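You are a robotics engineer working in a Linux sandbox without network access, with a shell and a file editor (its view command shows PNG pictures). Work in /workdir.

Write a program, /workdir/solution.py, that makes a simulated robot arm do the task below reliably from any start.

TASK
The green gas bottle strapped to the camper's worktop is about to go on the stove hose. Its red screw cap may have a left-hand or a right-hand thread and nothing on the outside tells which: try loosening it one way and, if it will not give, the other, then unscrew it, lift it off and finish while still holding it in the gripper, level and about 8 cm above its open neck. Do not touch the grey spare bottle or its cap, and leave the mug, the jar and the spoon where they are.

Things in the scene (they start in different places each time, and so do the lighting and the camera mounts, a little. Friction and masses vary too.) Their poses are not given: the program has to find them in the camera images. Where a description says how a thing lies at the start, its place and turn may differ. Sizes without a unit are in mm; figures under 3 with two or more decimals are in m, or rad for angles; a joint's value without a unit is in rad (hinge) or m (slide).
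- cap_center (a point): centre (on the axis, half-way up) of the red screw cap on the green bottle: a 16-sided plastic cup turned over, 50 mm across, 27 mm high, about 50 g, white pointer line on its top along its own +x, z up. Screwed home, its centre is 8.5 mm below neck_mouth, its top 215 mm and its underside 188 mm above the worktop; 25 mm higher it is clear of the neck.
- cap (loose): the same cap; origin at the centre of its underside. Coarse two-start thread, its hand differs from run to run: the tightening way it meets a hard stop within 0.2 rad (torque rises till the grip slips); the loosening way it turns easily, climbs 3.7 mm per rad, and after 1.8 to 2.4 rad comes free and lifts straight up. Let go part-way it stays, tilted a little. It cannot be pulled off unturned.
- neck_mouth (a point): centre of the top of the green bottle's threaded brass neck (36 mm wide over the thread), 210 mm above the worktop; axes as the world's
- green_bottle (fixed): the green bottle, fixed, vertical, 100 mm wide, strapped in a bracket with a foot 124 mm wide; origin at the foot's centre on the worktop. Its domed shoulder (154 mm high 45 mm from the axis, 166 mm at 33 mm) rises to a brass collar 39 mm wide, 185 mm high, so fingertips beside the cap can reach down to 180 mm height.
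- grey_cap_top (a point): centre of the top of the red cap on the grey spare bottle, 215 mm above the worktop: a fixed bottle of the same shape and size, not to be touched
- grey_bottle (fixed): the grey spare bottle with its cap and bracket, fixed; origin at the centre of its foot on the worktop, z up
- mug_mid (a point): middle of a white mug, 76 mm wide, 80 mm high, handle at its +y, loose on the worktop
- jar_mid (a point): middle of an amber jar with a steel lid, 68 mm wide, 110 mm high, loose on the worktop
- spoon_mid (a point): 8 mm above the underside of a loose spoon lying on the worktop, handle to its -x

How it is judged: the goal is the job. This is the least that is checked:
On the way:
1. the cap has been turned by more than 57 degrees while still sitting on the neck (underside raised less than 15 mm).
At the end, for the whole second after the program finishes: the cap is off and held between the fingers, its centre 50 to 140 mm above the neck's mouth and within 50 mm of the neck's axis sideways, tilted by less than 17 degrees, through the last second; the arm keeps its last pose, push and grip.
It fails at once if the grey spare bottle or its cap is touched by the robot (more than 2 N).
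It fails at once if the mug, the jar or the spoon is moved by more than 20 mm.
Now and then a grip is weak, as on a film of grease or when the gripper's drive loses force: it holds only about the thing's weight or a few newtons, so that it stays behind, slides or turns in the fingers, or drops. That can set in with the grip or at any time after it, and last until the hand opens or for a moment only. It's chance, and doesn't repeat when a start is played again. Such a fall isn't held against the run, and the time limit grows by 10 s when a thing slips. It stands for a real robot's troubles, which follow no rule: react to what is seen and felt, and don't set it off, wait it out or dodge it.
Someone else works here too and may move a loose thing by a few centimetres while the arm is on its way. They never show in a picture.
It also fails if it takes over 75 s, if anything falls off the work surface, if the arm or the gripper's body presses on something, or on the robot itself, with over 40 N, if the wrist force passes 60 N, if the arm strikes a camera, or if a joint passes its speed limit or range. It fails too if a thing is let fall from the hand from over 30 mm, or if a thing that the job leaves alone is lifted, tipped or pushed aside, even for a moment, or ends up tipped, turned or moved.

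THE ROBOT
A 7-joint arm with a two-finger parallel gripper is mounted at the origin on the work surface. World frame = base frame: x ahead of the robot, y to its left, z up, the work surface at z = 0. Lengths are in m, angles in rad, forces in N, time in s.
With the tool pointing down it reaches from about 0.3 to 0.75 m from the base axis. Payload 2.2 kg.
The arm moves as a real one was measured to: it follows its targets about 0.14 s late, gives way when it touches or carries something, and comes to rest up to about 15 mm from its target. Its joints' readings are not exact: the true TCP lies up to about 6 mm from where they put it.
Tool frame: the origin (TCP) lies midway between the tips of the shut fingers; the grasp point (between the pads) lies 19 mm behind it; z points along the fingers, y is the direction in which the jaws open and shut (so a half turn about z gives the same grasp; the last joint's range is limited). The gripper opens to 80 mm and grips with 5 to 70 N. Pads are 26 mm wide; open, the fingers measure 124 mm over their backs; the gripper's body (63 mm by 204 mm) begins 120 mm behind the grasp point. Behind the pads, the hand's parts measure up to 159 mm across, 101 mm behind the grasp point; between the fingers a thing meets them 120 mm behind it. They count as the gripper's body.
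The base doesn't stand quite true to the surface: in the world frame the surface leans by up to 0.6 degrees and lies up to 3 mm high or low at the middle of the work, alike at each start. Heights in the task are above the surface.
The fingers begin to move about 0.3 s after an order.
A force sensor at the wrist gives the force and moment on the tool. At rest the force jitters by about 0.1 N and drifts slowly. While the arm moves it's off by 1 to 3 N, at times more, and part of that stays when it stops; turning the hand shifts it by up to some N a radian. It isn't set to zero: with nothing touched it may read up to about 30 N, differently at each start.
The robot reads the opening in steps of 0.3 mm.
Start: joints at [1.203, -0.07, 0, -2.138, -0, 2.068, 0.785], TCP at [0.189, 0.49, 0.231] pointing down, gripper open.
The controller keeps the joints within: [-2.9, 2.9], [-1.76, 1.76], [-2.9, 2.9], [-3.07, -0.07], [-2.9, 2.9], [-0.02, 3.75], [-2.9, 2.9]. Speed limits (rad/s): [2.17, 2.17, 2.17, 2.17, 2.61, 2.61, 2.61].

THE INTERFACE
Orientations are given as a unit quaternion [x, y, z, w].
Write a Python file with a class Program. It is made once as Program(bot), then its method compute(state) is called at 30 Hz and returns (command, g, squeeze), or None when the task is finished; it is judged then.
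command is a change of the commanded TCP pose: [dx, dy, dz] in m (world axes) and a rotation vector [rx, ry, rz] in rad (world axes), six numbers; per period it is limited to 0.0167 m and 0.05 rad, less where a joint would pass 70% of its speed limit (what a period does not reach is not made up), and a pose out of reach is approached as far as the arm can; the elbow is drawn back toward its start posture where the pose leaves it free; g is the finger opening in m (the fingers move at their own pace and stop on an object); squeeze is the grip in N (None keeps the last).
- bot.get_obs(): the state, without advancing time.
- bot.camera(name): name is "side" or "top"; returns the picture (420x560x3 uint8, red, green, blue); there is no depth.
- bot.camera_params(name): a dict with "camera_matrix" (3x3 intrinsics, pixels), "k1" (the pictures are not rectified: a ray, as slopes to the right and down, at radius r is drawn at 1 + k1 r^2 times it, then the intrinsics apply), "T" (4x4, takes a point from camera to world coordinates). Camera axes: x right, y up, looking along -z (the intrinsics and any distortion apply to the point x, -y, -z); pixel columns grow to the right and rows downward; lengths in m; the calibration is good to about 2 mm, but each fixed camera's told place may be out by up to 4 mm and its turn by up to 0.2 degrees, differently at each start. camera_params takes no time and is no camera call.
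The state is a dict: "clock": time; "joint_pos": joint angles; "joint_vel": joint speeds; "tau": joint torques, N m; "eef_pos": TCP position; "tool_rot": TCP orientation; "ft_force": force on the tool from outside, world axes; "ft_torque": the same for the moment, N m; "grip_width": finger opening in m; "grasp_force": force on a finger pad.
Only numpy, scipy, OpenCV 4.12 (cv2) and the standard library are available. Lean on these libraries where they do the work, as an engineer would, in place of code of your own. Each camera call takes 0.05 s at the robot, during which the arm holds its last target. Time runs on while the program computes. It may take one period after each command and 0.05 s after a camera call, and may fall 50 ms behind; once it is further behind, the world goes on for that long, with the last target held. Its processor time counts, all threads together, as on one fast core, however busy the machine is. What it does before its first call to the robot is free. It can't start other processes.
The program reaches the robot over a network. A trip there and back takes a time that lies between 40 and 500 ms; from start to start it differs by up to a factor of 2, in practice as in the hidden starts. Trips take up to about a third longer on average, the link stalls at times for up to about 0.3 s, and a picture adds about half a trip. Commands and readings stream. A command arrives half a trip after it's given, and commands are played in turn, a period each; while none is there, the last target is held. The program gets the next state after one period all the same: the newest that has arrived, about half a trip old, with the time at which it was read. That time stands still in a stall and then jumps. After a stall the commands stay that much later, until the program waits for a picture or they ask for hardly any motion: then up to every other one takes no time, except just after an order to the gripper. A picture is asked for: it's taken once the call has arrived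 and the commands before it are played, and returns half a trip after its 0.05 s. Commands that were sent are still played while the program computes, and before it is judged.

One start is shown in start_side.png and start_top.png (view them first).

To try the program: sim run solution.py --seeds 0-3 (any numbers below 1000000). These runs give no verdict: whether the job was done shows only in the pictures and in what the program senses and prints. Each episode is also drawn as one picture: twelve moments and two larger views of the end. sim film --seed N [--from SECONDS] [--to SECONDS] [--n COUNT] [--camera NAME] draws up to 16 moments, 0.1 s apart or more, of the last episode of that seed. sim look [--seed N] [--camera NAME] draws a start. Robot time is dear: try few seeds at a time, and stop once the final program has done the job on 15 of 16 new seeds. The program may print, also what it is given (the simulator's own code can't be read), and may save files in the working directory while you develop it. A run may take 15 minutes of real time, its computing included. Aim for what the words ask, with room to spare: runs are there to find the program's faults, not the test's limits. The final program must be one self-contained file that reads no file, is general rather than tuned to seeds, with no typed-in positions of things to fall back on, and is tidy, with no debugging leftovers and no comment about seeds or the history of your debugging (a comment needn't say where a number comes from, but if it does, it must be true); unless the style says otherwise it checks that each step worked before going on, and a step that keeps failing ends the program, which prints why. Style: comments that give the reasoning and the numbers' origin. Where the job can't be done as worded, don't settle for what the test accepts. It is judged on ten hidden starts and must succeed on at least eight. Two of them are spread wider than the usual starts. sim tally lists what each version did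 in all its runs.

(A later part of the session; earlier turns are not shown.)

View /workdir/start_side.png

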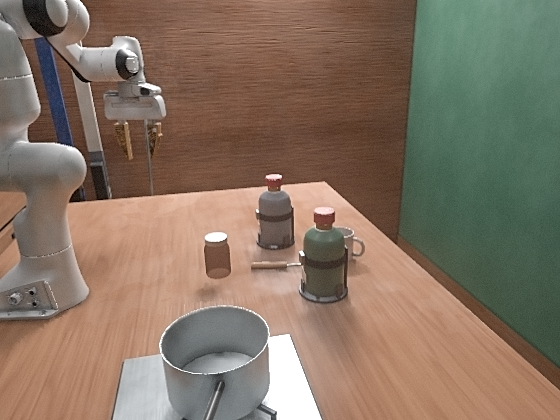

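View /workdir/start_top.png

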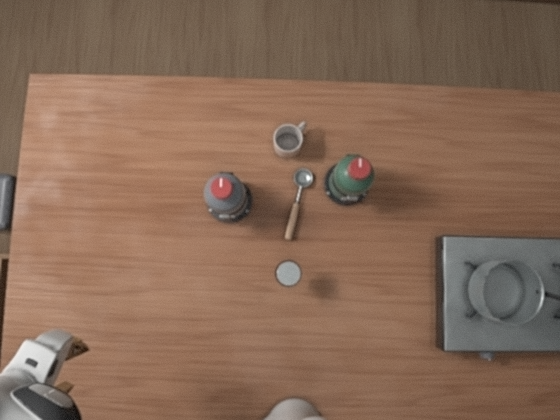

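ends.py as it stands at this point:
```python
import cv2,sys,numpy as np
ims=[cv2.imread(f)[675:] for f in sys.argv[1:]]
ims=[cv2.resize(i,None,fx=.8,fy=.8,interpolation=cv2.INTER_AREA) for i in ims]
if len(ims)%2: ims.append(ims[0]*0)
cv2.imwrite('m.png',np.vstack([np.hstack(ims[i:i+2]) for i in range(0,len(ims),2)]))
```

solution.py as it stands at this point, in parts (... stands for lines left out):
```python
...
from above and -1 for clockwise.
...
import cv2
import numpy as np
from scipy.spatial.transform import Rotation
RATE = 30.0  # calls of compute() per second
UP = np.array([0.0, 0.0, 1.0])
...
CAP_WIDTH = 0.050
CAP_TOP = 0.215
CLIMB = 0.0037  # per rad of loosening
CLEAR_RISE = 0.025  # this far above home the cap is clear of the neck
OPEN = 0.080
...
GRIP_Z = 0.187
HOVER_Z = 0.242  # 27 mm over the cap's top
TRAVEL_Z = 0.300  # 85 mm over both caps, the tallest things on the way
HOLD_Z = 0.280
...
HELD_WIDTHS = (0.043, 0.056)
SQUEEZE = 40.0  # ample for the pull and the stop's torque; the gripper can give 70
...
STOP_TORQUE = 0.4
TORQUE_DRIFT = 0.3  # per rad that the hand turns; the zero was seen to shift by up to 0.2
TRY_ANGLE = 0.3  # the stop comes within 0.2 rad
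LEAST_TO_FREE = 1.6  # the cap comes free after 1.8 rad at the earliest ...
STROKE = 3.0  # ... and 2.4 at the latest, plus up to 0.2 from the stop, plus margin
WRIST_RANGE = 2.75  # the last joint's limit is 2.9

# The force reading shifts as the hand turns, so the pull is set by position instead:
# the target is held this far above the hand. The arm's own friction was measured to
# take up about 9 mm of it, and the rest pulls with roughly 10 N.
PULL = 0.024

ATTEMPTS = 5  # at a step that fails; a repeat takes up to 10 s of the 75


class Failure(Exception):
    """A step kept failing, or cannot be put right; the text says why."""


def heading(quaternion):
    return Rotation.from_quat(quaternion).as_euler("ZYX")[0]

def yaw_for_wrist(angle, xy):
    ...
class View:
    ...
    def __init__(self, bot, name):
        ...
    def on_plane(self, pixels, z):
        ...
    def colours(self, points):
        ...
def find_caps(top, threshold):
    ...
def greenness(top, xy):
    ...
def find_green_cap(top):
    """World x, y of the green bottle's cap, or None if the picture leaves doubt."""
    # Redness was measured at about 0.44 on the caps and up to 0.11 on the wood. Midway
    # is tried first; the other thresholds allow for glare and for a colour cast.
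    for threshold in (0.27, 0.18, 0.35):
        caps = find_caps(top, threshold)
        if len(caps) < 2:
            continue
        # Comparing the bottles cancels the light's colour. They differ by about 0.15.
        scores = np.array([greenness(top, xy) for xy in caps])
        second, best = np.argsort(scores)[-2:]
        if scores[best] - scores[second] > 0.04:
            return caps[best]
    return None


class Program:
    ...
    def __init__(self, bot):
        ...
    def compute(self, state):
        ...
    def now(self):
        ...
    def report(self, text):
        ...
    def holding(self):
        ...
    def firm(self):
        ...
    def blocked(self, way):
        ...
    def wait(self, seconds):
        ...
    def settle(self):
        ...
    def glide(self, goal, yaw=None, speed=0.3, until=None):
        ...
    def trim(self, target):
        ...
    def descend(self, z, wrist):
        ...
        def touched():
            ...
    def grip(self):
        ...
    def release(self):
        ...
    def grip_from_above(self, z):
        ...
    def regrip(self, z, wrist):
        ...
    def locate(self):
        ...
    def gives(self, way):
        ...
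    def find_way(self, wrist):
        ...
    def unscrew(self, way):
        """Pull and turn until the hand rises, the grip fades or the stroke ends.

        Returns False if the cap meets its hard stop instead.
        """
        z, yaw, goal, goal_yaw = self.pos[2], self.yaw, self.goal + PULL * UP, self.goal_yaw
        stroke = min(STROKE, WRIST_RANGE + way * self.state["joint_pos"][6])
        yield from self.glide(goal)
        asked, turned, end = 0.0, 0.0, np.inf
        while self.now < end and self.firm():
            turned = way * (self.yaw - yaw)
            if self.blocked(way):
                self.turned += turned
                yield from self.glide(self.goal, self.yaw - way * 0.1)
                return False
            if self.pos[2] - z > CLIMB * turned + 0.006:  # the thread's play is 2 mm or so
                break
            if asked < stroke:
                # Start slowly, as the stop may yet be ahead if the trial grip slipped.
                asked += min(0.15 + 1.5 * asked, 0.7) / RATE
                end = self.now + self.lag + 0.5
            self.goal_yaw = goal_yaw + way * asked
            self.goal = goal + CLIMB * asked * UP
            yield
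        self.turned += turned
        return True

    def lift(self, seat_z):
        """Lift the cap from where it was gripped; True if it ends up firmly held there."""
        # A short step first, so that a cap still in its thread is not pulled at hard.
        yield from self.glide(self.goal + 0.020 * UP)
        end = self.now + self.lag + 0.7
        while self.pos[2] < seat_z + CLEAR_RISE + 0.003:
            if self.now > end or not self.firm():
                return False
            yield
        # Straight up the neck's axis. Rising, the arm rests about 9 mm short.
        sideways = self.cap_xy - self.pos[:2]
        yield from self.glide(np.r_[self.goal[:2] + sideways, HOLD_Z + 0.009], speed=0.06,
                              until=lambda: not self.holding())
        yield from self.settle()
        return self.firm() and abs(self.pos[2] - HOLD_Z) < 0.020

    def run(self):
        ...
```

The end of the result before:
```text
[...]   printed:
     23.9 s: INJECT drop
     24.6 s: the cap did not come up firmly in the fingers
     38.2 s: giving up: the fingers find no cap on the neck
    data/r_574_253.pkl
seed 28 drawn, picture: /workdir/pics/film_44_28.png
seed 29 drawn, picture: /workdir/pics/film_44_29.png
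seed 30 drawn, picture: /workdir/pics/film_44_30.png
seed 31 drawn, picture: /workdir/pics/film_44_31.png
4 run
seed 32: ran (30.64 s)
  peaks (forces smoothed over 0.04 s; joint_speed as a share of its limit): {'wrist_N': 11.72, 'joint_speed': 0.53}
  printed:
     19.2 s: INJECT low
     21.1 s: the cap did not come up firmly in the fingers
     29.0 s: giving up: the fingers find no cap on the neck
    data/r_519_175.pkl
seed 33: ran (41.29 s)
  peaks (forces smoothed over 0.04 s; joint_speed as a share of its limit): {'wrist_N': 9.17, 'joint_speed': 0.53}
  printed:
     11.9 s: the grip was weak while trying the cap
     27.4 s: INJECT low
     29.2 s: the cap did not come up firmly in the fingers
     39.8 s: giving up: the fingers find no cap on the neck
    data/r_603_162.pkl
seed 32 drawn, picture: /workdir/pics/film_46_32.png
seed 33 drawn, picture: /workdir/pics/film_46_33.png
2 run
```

```bash
cd /workdir; python3 pl.py data/r_519_175.pkl 15; cp m.png m1.png; python3 pl.py data/r_366_235.pkl 15; cp m.png m2.png; python3 ends.py pics/film_44_*.png pics/film_46_*.png pics/film_36_*.png; sim film --seed 32 --from 19 --to 24 --n 16
```

View /workdir/m.png

View /workdir/m1.png

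View /workdir/m2.png

```text
picture: /workdir/pics/part_0_32.png
```

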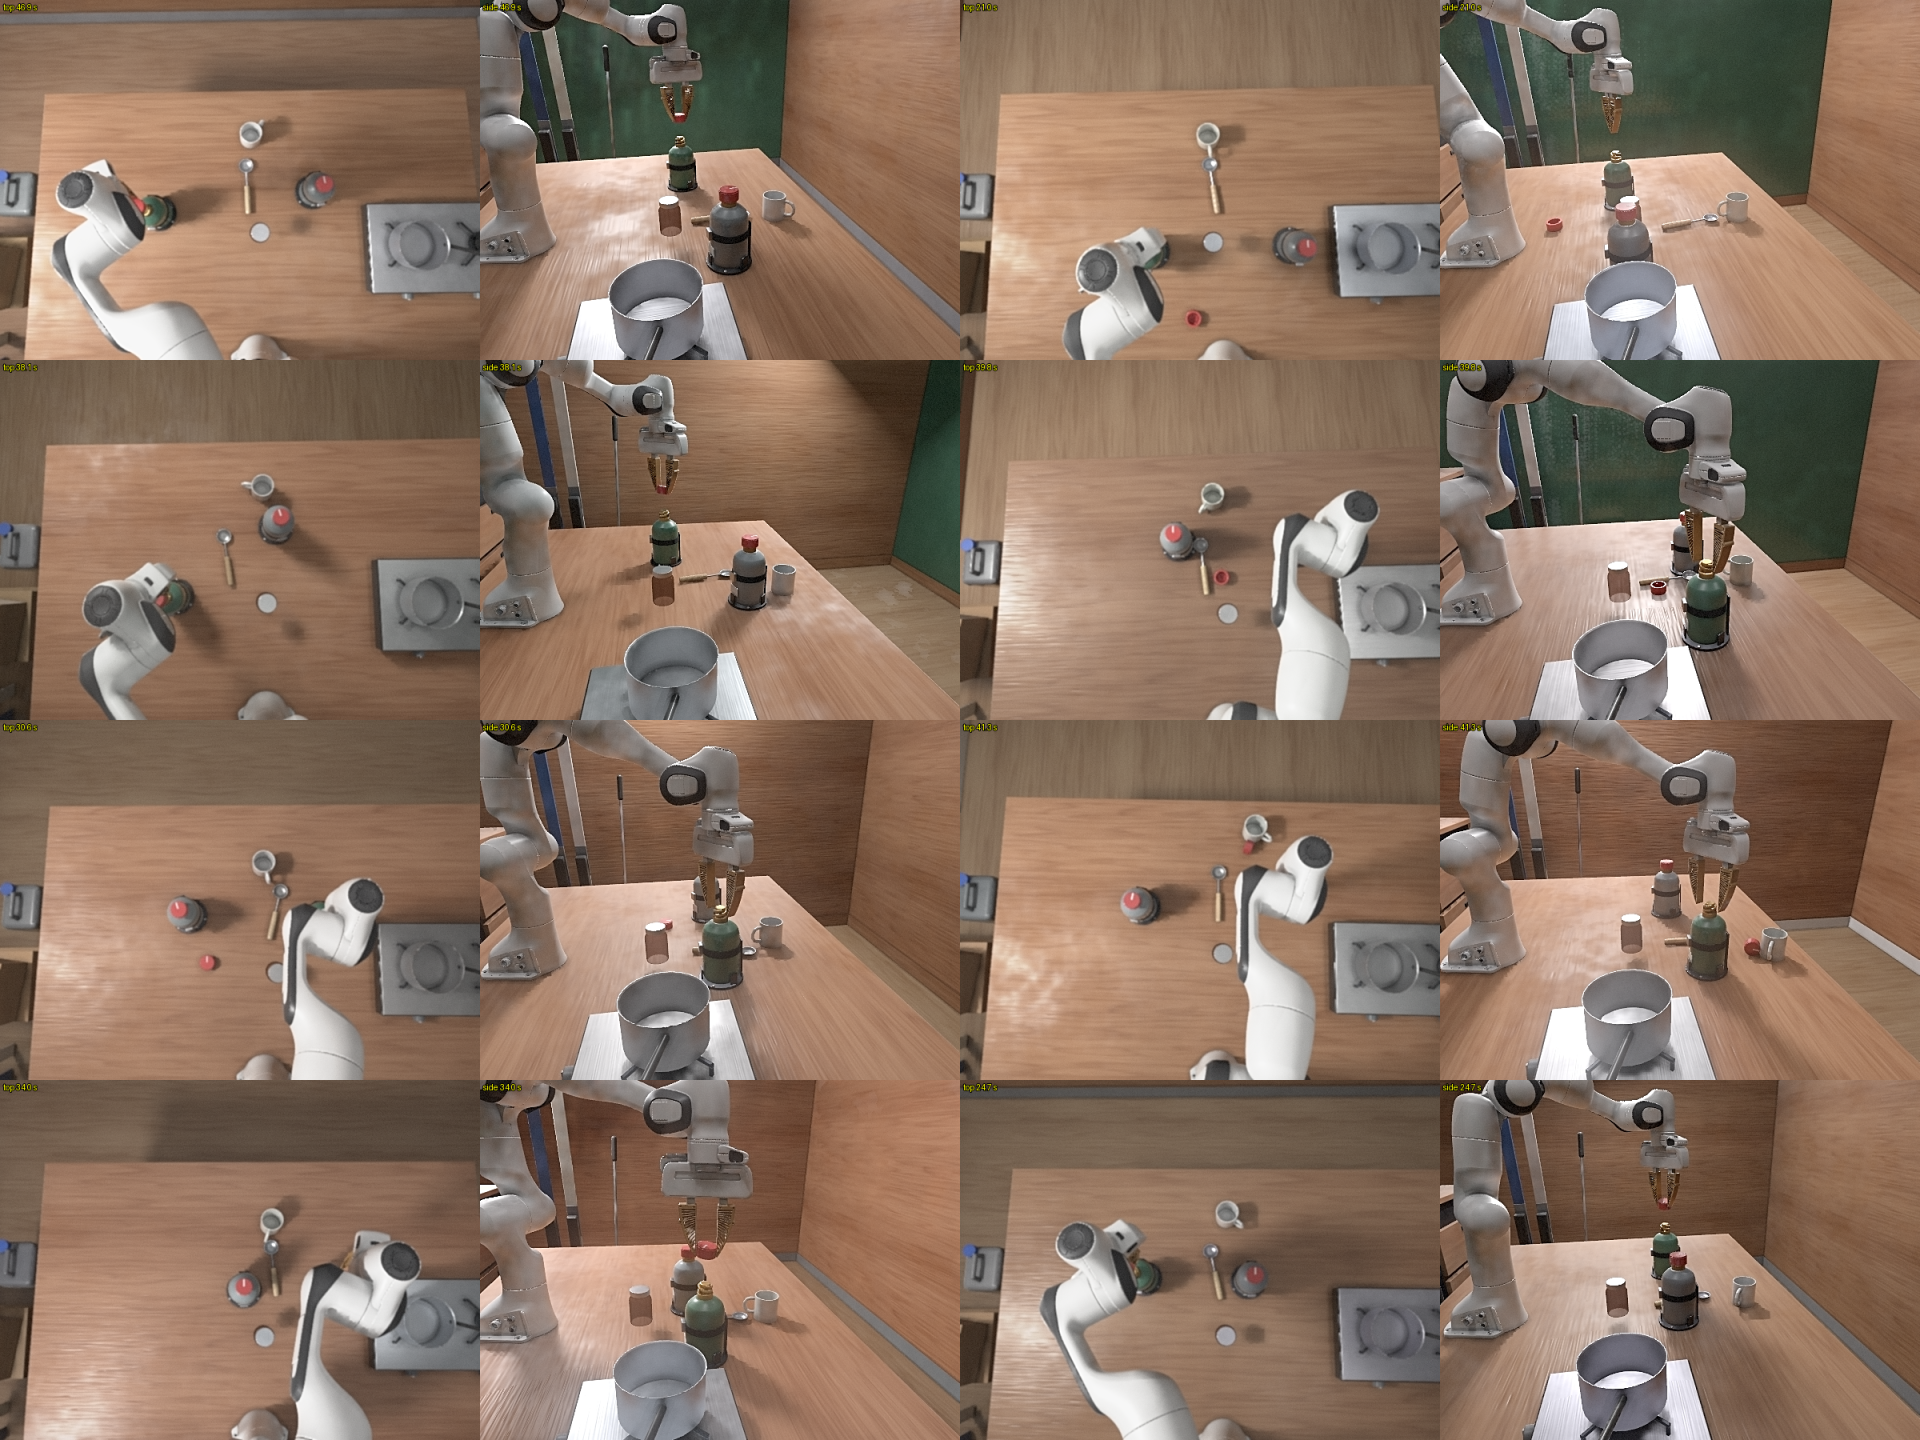

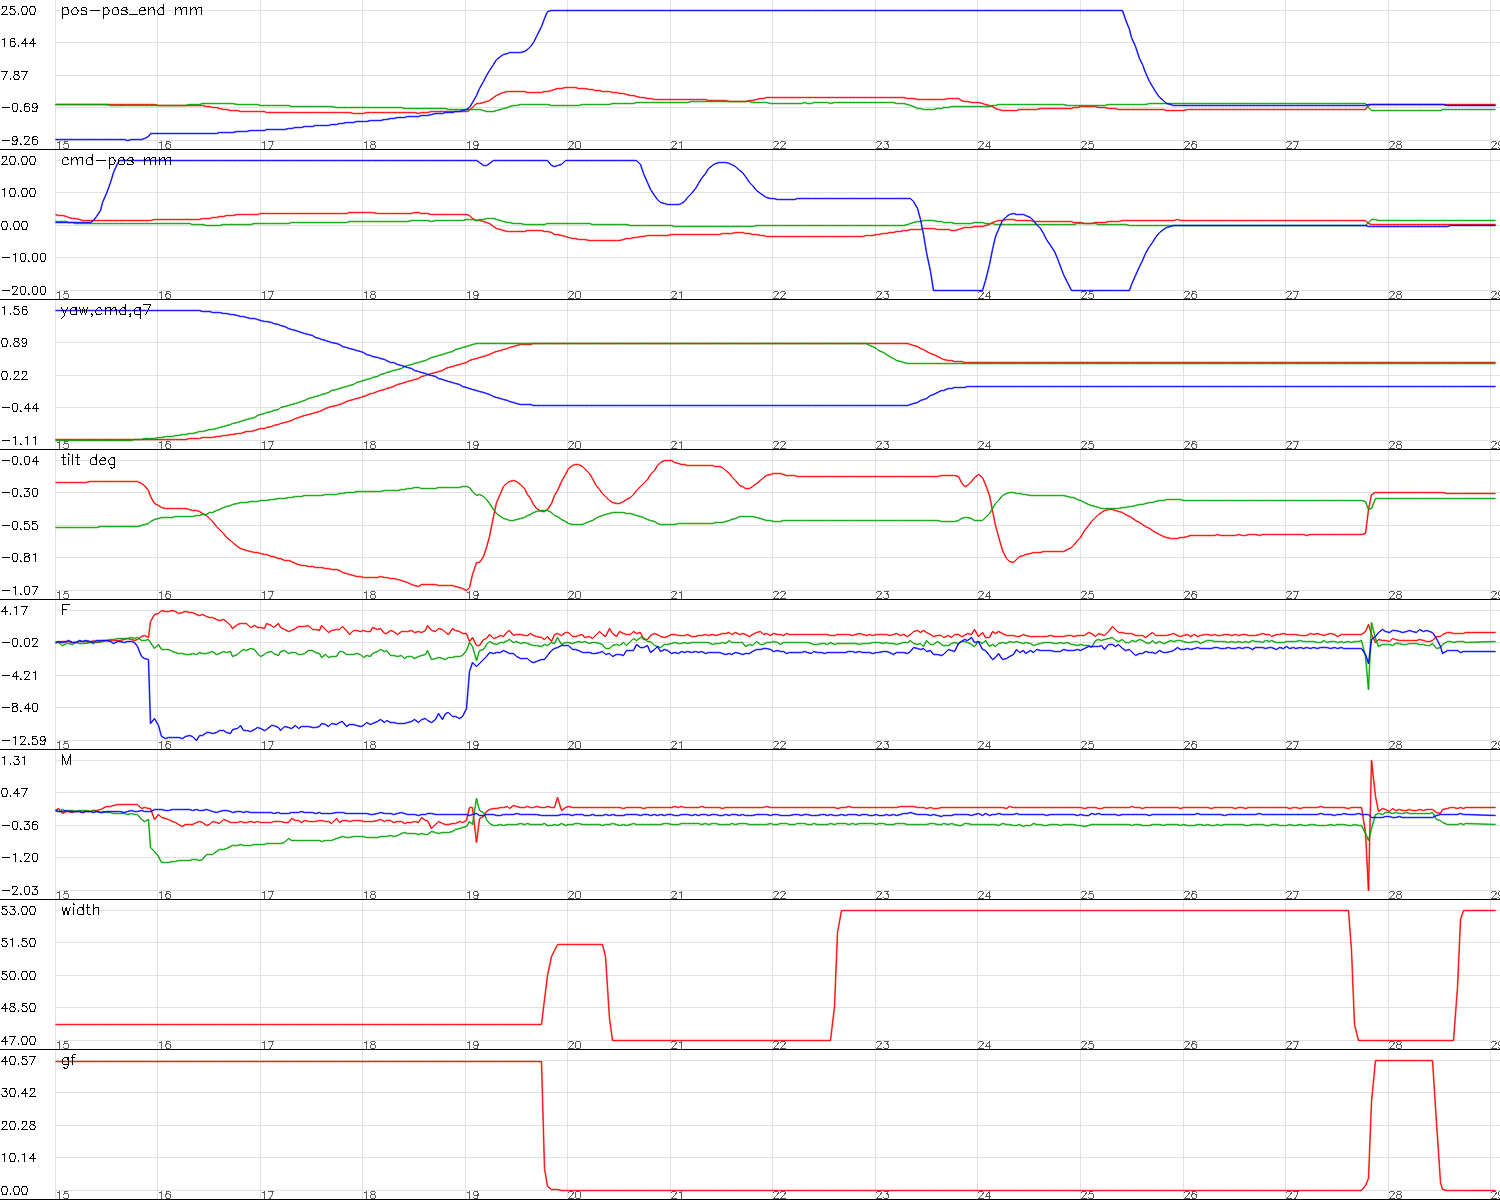

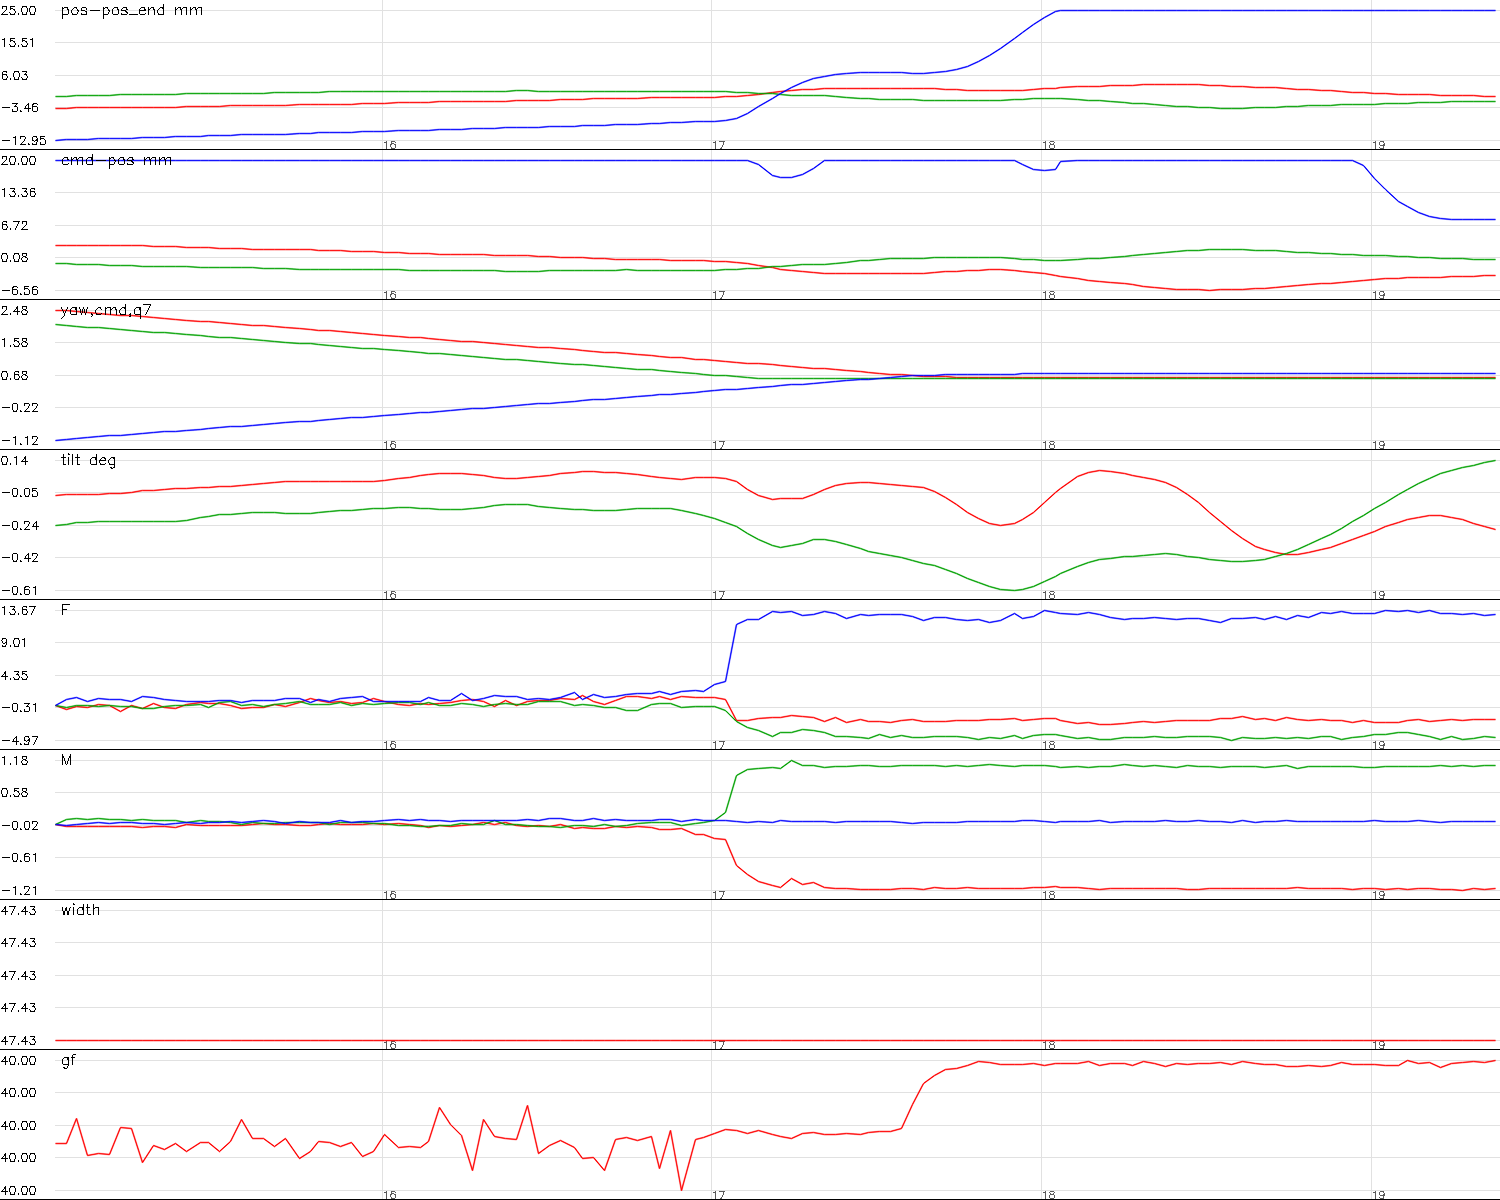

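View /workdir/pics/part_0_32.png

```bash
cd /workdir; cat > drift.py <<'E'
import pickle,glob,numpy as np,os,sys
fs=sorted(glob.glob('data/r_*'),key=os.path.getmtime)[-int(sys.argv[1]):]
for f in fs:
    L=pickle.load(open(f,'rb'))[0]
    P=np.array([l['eef_pos'] for l in L]);g=np.array([l['grasp_force'] for l in L])
    k=np.where((P[:,2]>.215)&(g>30))[0]
    if not len(k): continue
    k=k[0];j=np.where(g[:k]<1)[0][-1]+12
    p0=P[j];r=p0[:2]/np.linalg.norm(p0[:2]);t=np.array([-r[1],r[0]]);o=[]
    for z in(.205,.215,.23,.25,.275):
        i=j+np.argmax(P[j:,2]>z);d=(P[i]-p0)[:2]*1e3;o.append('%5.1f %5.1f |'%(d@r,d@t))
    print(f,*o)
E
python3 drift.py 20
```

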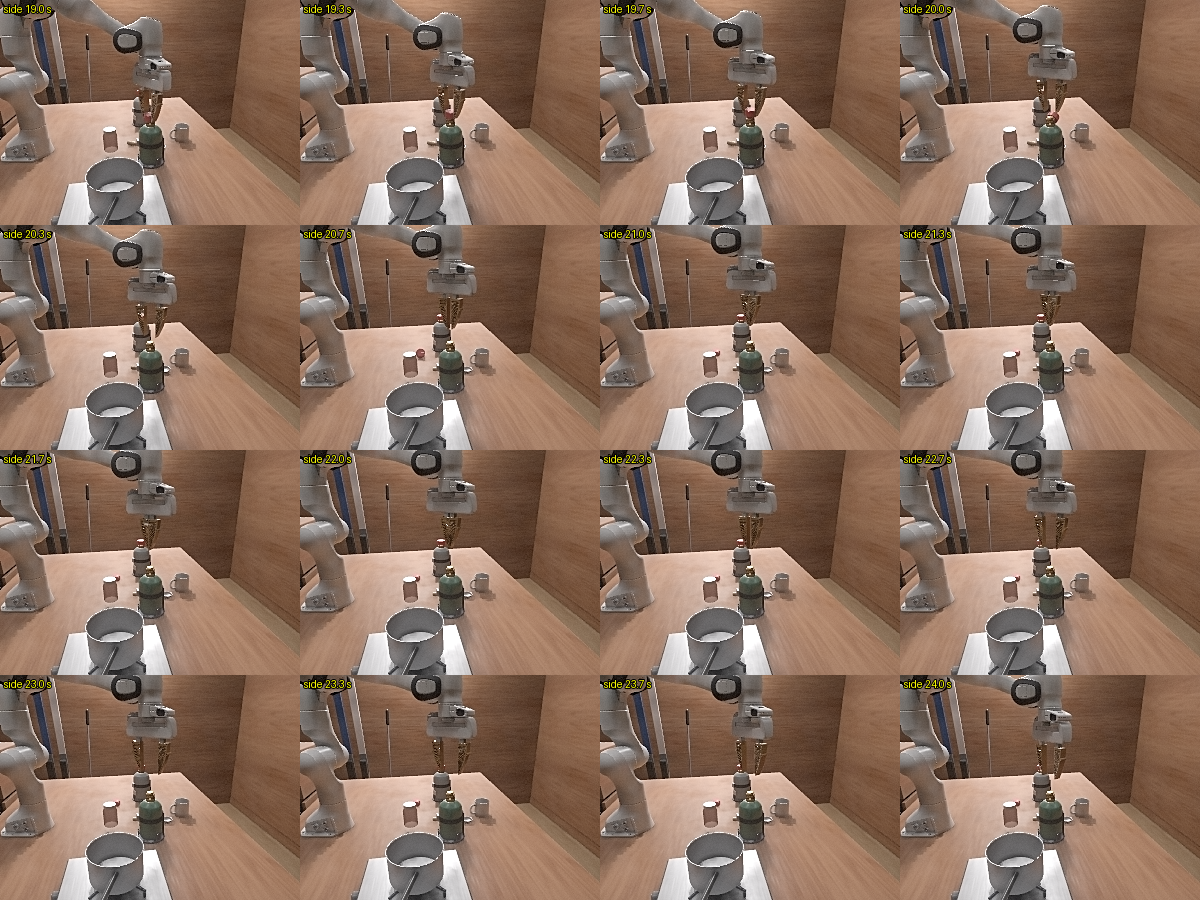

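```text
data/r_451_293.pkl   4.5  -1.2 |   4.3  -1.4 |   5.2  -1.6 |   3.3  -1.8 |   2.1  -1.9 |
data/r_609_229.pkl   0.9  -0.5 |   2.3  -5.3 |   2.9  -4.6 |   1.3   0.3 |  -0.6   5.5 |
data/r_406_233.pkl   2.2   2.1 |   2.5   4.0 |   2.4   4.5 |   1.5   5.1 |   0.2   5.1 |
data/r_399_222.pkl   1.8  -0.5 |   3.5   1.6 |   4.7   1.7 |   2.6   4.1 |   1.3   3.8 |
data/r_530_228.pkl   3.9  -3.4 |   3.8  -5.1 |   4.5  -5.0 |   3.1  -4.9 |   1.9  -3.4 |
data/r_606_139.pkl   1.7  -2.4 |   3.2   3.3 |   3.9   3.0 |   2.5   0.0 |   1.4  -2.8 |
data/r_550_159.pkl   0.0  -0.7 |   0.9   3.9 |   1.8   4.0 |   0.7   3.9 |   0.3   2.9 |
data/r_417_212.pkl   2.7   3.2 |   2.7   4.3 |   3.8   4.2 |   1.7   4.5 |   0.3   4.6 |
data/r_537_277.pkl   0.0   0.0 |   1.3  -0.8 |   3.6  -1.6 |   2.4   0.0 |   1.2   3.5 |
data/r_484_224.pkl   0.0   0.0 |   0.0   0.0 |   3.4   1.8 |   1.6   1.6 |   0.1   1.5 |
data/r_434_114.pkl   2.8   2.9 |   2.7   3.8 |   2.6   5.0 |   1.7   5.8 |   0.4   4.5 |
data/r_471_014.pkl   1.9   3.4 |   1.8   3.8 |   1.7   4.5 |   0.9   5.1 |  -0.1   5.2 |
data/r_520_142.pkl   3.2  -4.5 |   4.5  -0.5 |   4.6  -0.4 |   4.0  -0.5 |   3.2  -0.7 |
data/r_435_183.pkl   2.4  -1.9 |   1.0  -0.4 |   2.0  -0.3 |   1.0  -3.1 |   0.8  -4.3 |
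data/r_366_235.pkl   5.5  -1.8 |   4.5  -3.0 |   5.6  -3.4 |   4.0  -4.7 |   3.2  -3.3 |
data/r_574_253.pkl  -1.1  -1.6 |   1.2  -5.2 |   2.2  -4.8 |   0.6  -0.8 |  -1.1   4.0 |
data/r_487_346.pkl   0.2   1.4 |   3.7   5.4 |   5.1   5.4 |   2.3   4.3 |  -0.2   1.6 |
data/r_393_300.pkl   2.3   1.5 |   2.5   2.4 |   3.6   2.4 |   1.8   2.4 |   0.6   2.3 |
data/r_519_175.pkl   1.1  -1.3 |   2.9   1.1 |   4.0   1.3 |   2.5   1.2 |   1.1   1.1 |
data/r_603_162.pkl   0.5  -2.6 |   2.5   2.9 |   3.4   2.6 |   2.1  -0.2 |   1.1  -2.9 |
```

```bash
cd /workdir; python3 - <<'E'
s=open('solution.py').read()
def rep(a,b):
    global s
    assert s.count(a)==1,a
    s=s.replace(a,b)
rep('''PULL = 0.024
''','''PULL = 0.024
# Coming free, the hand was measured to swerve about this far away from the base, and
# as far round it in the way of turning. Aiming against that keeps the cap over the
# neck, so that it has a chance of settling back there if it slips.
SWERVE = 0.003
''')
rep('''        z, yaw, goal, goal_yaw = self.pos[2], self.yaw, self.goal + PULL * UP, self.goal_yaw
''','''        z, yaw, goal_yaw = self.pos[2], self.yaw, self.goal_yaw
        outward = np.r_[self.cap_xy, 0.0] / np.linalg.norm(self.cap_xy)
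        goal = self.goal + PULL * UP - SWERVE * (outward + way * np.cross(UP, outward))
''')
rep('''        sideways = self.cap_xy - self.pos[:2]
''','''        sideways = 0.5 * (self.cap_xy - self.pos[:2])  # the whole error overshoots
''')
rep("until=lambda: not self.holding())","until=lambda: not self.firm())")
rep("They differ by about 0.15.","They were measured to\n        # differ by 0.08 or more.")
open('solution.py','w').write(s)
E
mk(){ (cat solution.py wrap.txt; echo "MODE='$1'"; cat inj.txt) > dev_$1.py; }; mk low; sim run dev_low.py --seeds 32-35; python3 drift.py 4
python3 - <<'E'
import pickle,glob,numpy as np
for f in glob.glob('/workdir/data/r_*'):
    L=pickle.load(open(f,'rb'))[0]
    g=np.array([l['grasp_force'] for l in L]);w=np.array([l['grip_width'] for l in L]);t=np.array([l['clock'] for l in L])
    weak=(g>0.3)&(g<20)&(w>.044)&(w<.051)
    i=0
    while i<len(L):
        if weak[i]:
            j=i
            while j<len(L) and weak[j]: j+=1
            if t[min(j,len(L)-1)]-t[i]>.15:
                k=np.where(w[:i]>.06)[0][-1];print(f[-16:],'onset after grip %.2f dur %.2f force %.1f'%(t[i]-t[k],t[j-1]-t[i],np.median(g[i:j])))
            i=j
        i+=1
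E
```

```text
seed 32: ran (40.08 s)
  peaks (forces smoothed over 0.04 s; joint_speed as a share of its limit): {'wrist_N': 17.62, 'joint_speed': 0.53}
  printed:
     19.2 s: INJECT low
     20.4 s: the cap did not come up firmly in the fingers
     38.5 s: holding the cap above the neck (right-hand thread)
    data/r_519_177.pkl
seed 33: ran (39.19 s)
  peaks (forces smoothed over 0.04 s; joint_speed as a share of its limit): {'wrist_N': 14.48, 'joint_speed': 0.53}
  printed:
     24.1 s: INJECT low
     25.2 s: the cap did not come up firmly in the fingers
     37.7 s: giving up: the fingers find no cap on the neck
    data/r_603_162.pkl
seed 34: ran (44.78 s)
  peaks (forces smoothed over 0.04 s; joint_speed as a share of its limit): {'wrist_N': 18.21, 'joint_speed': 0.53}
  printed:
      9.7 s: the grip was weak while trying the cap
     24.0 s: INJECT low
     25.2 s: the cap did not come up firmly in the fingers
     43.2 s: holding the cap above the neck (right-hand thread)
    data/r_442_362.pkl
seed 35: ran (36.4 s)
  peaks (forces smoothed over 0.04 s; joint_speed as a share of its limit): {'wrist_N': 9.36, 'joint_speed': 0.53}
  printed:
     16.5 s: the fingers slipped on the cap
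     25.2 s: INJECT low
     26.5 s: the cap did not come up firmly in the fingers
     34.8 s: giving up: the fingers find no cap on the neck
    data/r_459_199.pkl
seed 32 drawn, picture: /workdir/pics/film_50_32.png
seed 33 drawn, picture: /workdir/pics/film_50_33.png
seed 34 drawn, picture: /workdir/pics/film_50_34.png
seed 35 drawn, picture: /workdir/pics/film_50_35.png
4 run
data/r_603_162.pkl  -0.3  -2.9 |  -0.6   0.2 |   0.2  -0.0 |   2.0  -1.2 |   1.9  -1.3 |
data/r_459_199.pkl   0.5   1.2 |  -0.7  -0.6 |   0.5  -0.7 |  -0.7   1.1 |  -0.1   1.4 |
data/r_519_177.pkl   0.8  -2.1 |   0.0  -1.7 |   1.1  -1.3 |   2.7   1.0 |   3.5   0.9 |
data/r_442_362.pkl   1.0   1.9 |   0.2   1.6 |   1.1   1.6 |   2.2   1.2 |   3.4   1.2 |
ta/r_442_362.pkl onset after grip 0.37 dur 0.97 force 15.2
ta/r_417_212.pkl onset after grip 0.33 dur 0.87 force 3.9
ta/r_399_222.pkl onset after grip 0.33 dur 2.27 force 2.4
ta/r_399_222.pkl onset after grip 0.36 dur 2.37 force 1.6
ta/r_471_014.pkl onset after grip 0.93 dur 0.27 force 4.0
ta/r_459_199.pkl onset after grip 0.36 dur 2.50 force 2.8
```

```bash
cd /workdir; sim film --seed 35 --from 25.4 --to 26.9 --n 16; python3 - <<'E'
import cv2,glob,numpy as np
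f=sorted(glob.glob('/workdir/pics/part_*_35.png'))[-1];im=cv2.imread(f)
t=[cv2.resize(im[r*225+60:r*225+170,c*300+90:c*300+200],None,fx=2.2,fy=2.2,interpolation=cv2.INTER_CUBIC) for r in range(4) for c in range(4)]
cv2.imwrite('/workdir/m1.png',np.vstack([np.hstack(t[:8]),np.hstack(t[8:])]))
E
cat > zoom.py <<'E'
import cv2,sys,numpy as np
t=[]
for f in sys.argv[1:]:
    im=cv2.imread(f)[675:,600:];c=cv2.resize(im[100:310,190:400],None,fx=2.2,fy=2.2,interpolation=cv2.INTER_CUBIC)
    cv2.putText(c,f.split('_')[-1][:-4],(5,25),0,.8,(0,255,255),2);t.append(c)
while len(t)%4:t.append(t[0]*0)
cv2.imwrite('m.png',np.vstack([np.hstack(t[i:i+4]) for i in range(0,len(t),4)]))
E
python3 zoom.py pics/film_50_3[24].png pics/film_44_28.png pics/film_44_30.png pics/film_38_2[45].png pics/film_36_2[23].png
```

View /workdir/m1.png

View /workdir/m.png

```text
picture: /workdir/pics/part_1_35.png
```

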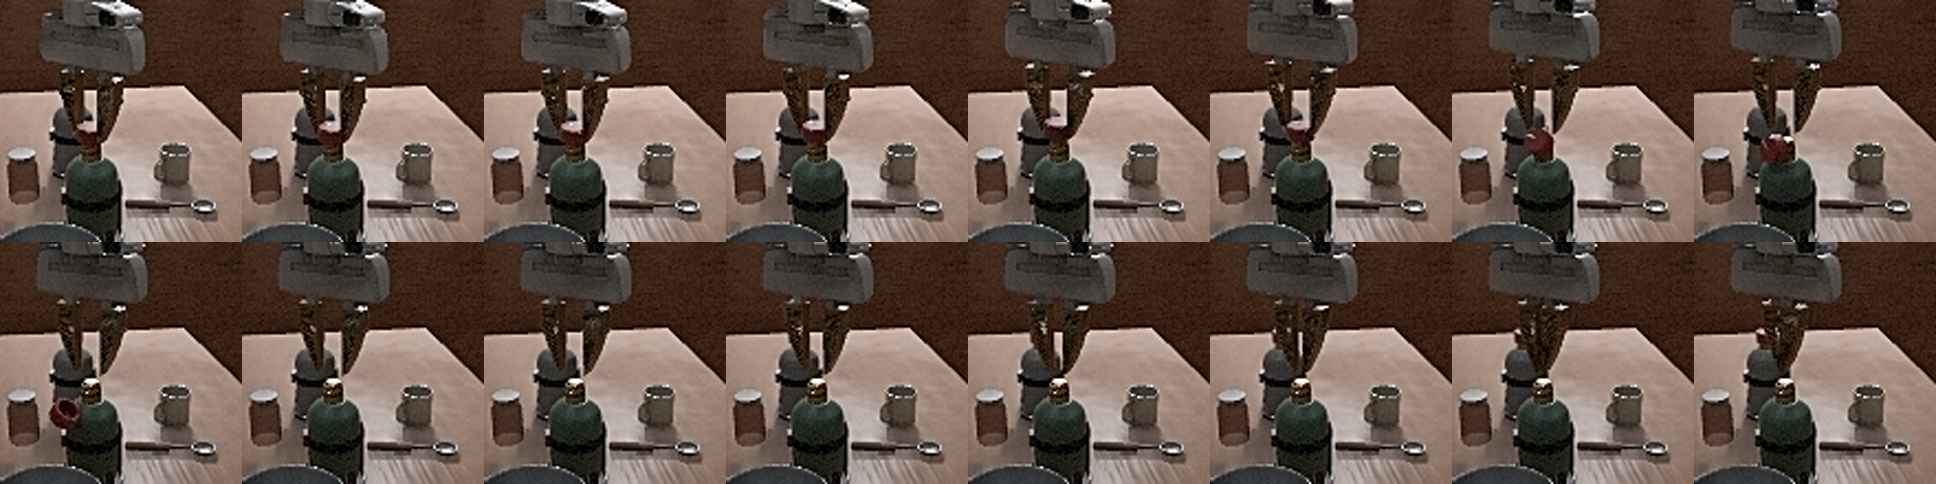

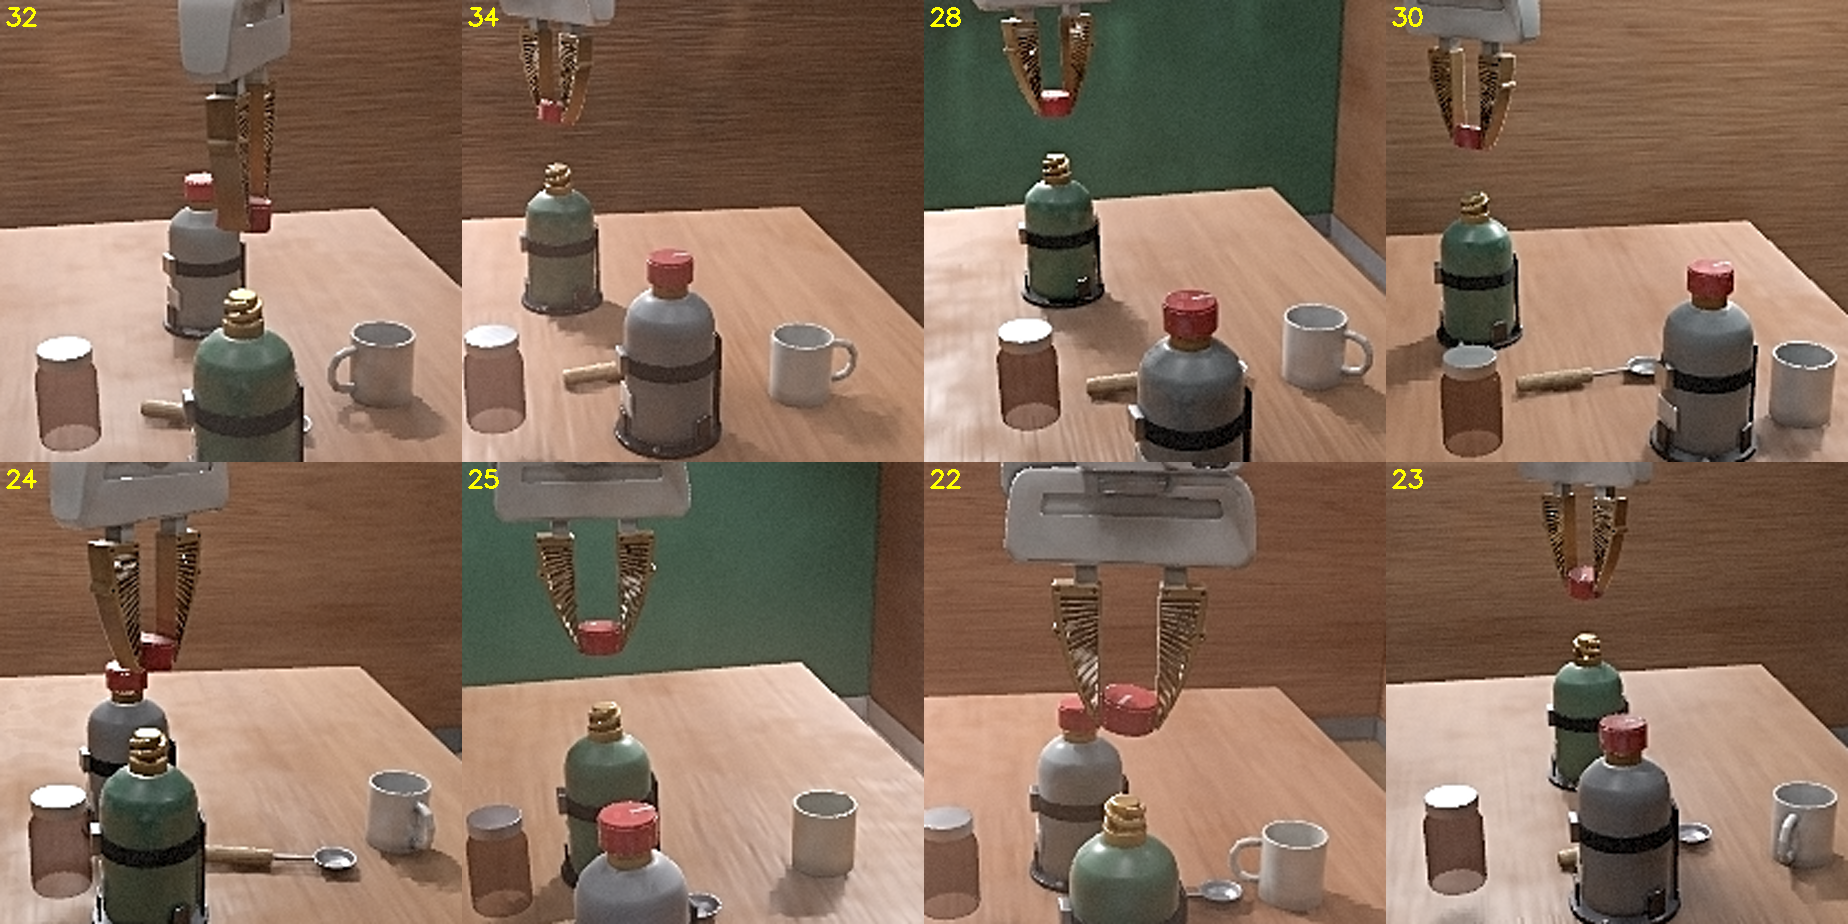

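```bash
cd /workdir; cat > inj2.txt <<'E'
_Q=Program
class Program(_Q):
    hit=False; armed=False
    def firm(s):
        if s.armed and not s.hit and abs(s.yaw-s.rest_yaw)>s.at:
            s.hit=True; s.until=s.now+.3; s.report('INJECT at %.1f'%s.at)
        if s.hit and s.now<s.until: return False
        return _Q.firm(s)
    def unscrew(s,w):
        s.armed=True; s.at=0.5+0.8*((s.cap_xy[0]*977)%1)
        return (yield from _Q.unscrew(s,w))
    def run(s):
        yield from _Q.run(s)
        o=np.array(s.bot.camera_params('side')['T'])[:2,3]; d=s.pos[:2]-o
        y=np.arctan2(d[1],d[0])-np.pi/2
        yield from s.glide(s.goal,y); yield from s.settle(); View(s.bot,'side')
E
cat solution.py wrap.txt inj2.txt > dev_t.py; sim run dev_t.py --seeds 40-45 | tee o.txt
cat > tz.py <<'E'
import pickle,re,cv2,numpy as np
t=[]
for f in re.findall(r'data/r_\S+',open('o.txt').read()):
    L,I=pickle.load(open(f,'rb'));n,im,K,D,o,A=I[-1]
    u=cv2.projectPoints((L[-1]['eef_pos']+[0,0,.012]-o)[None]@A,np.zeros(3),np.zeros(3),K,D)[0][0,0].astype(int)
    t.append(cv2.resize(im[u[1]-22:u[1]+22,u[0]-22:u[0]+22,::-1],None,fx=7,fy=7,interpolation=cv2.INTER_CUBIC))
cv2.imwrite('m.png',np.hstack(t))
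E
python3 tz.py
```

View /workdir/m.png

```text
seed 40: ran (31.02 s)
  peaks (forces smoothed over 0.04 s; joint_speed as a share of its limit): {'wrist_N': 14.27, 'joint_speed': 0.53}
  printed:
     17.0 s: INJECT at 0.7
     17.0 s: the fingers slipped on the cap
     28.2 s: holding the cap above the neck (left-hand thread)
    data/r_485_087.pkl
seed 41: ran (34.69 s)
  peaks (forces smoothed over 0.04 s; joint_speed as a share of its limit): {'wrist_N': 9.89, 'joint_speed': 0.51}
  printed:
     19.3 s: INJECT at 1.0
     19.3 s: the fingers slipped on the cap
     31.2 s: holding the cap above the neck (left-hand thread)
    data/r_624_328.pkl
seed 42: ran (32.44 s)
  peaks (forces smoothed over 0.04 s; joint_speed as a share of its limit): {'wrist_N': 9.19, 'joint_speed': 0.53}
  printed:
     18.5 s: INJECT at 0.8
     18.5 s: the fingers slipped on the cap
     28.7 s: holding the cap above the neck (left-hand thread)
    data/r_588_170.pkl
seed 43: ran (29.22 s)
  peaks (forces smoothed over 0.04 s; joint_speed as a share of its limit): {'wrist_N': 11.67, 'joint_speed': 0.53}
  printed:
     16.5 s: INJECT at 1.0
     16.5 s: the fingers slipped on the cap
     26.3 s: holding the cap above the neck (right-hand thread)
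    data/r_532_075.pkl
seed 44: ran (30.87 s)
  peaks (forces smoothed over 0.04 s; joint_speed as a share of its limit): {'wrist_N': 9.8, 'joint_speed': 0.52}
  printed:
     16.7 s: INJECT at 0.8
     16.7 s: the fingers slipped on the cap
     27.1 s: holding the cap above the neck (left-hand thread)
    data/r_464_067.pkl
seed 45: ran (30.6 s)
  peaks (forces smoothed over 0.04 s; joint_speed as a share of its limit): {'wrist_N': 13.22, 'joint_speed': 0.52}
  printed:
     17.3 s: INJECT at 1.0
     17.3 s: the fingers slipped on the cap
     27.4 s: holding the cap above the neck (right-hand thread)
    data/r_410_199.pkl
seed 40 drawn, picture: /workdir/pics/film_56_40.png
seed 41 drawn, picture: /workdir/pics/film_56_41.png
seed 42 drawn, picture: /workdir/pics/film_56_42.png
seed 43 drawn, picture: /workdir/pics/film_56_43.png
seed 44 drawn, picture: /workdir/pics/film_56_44.png
seed 45 drawn, picture: /workdir/pics/film_56_45.png
6 run
```

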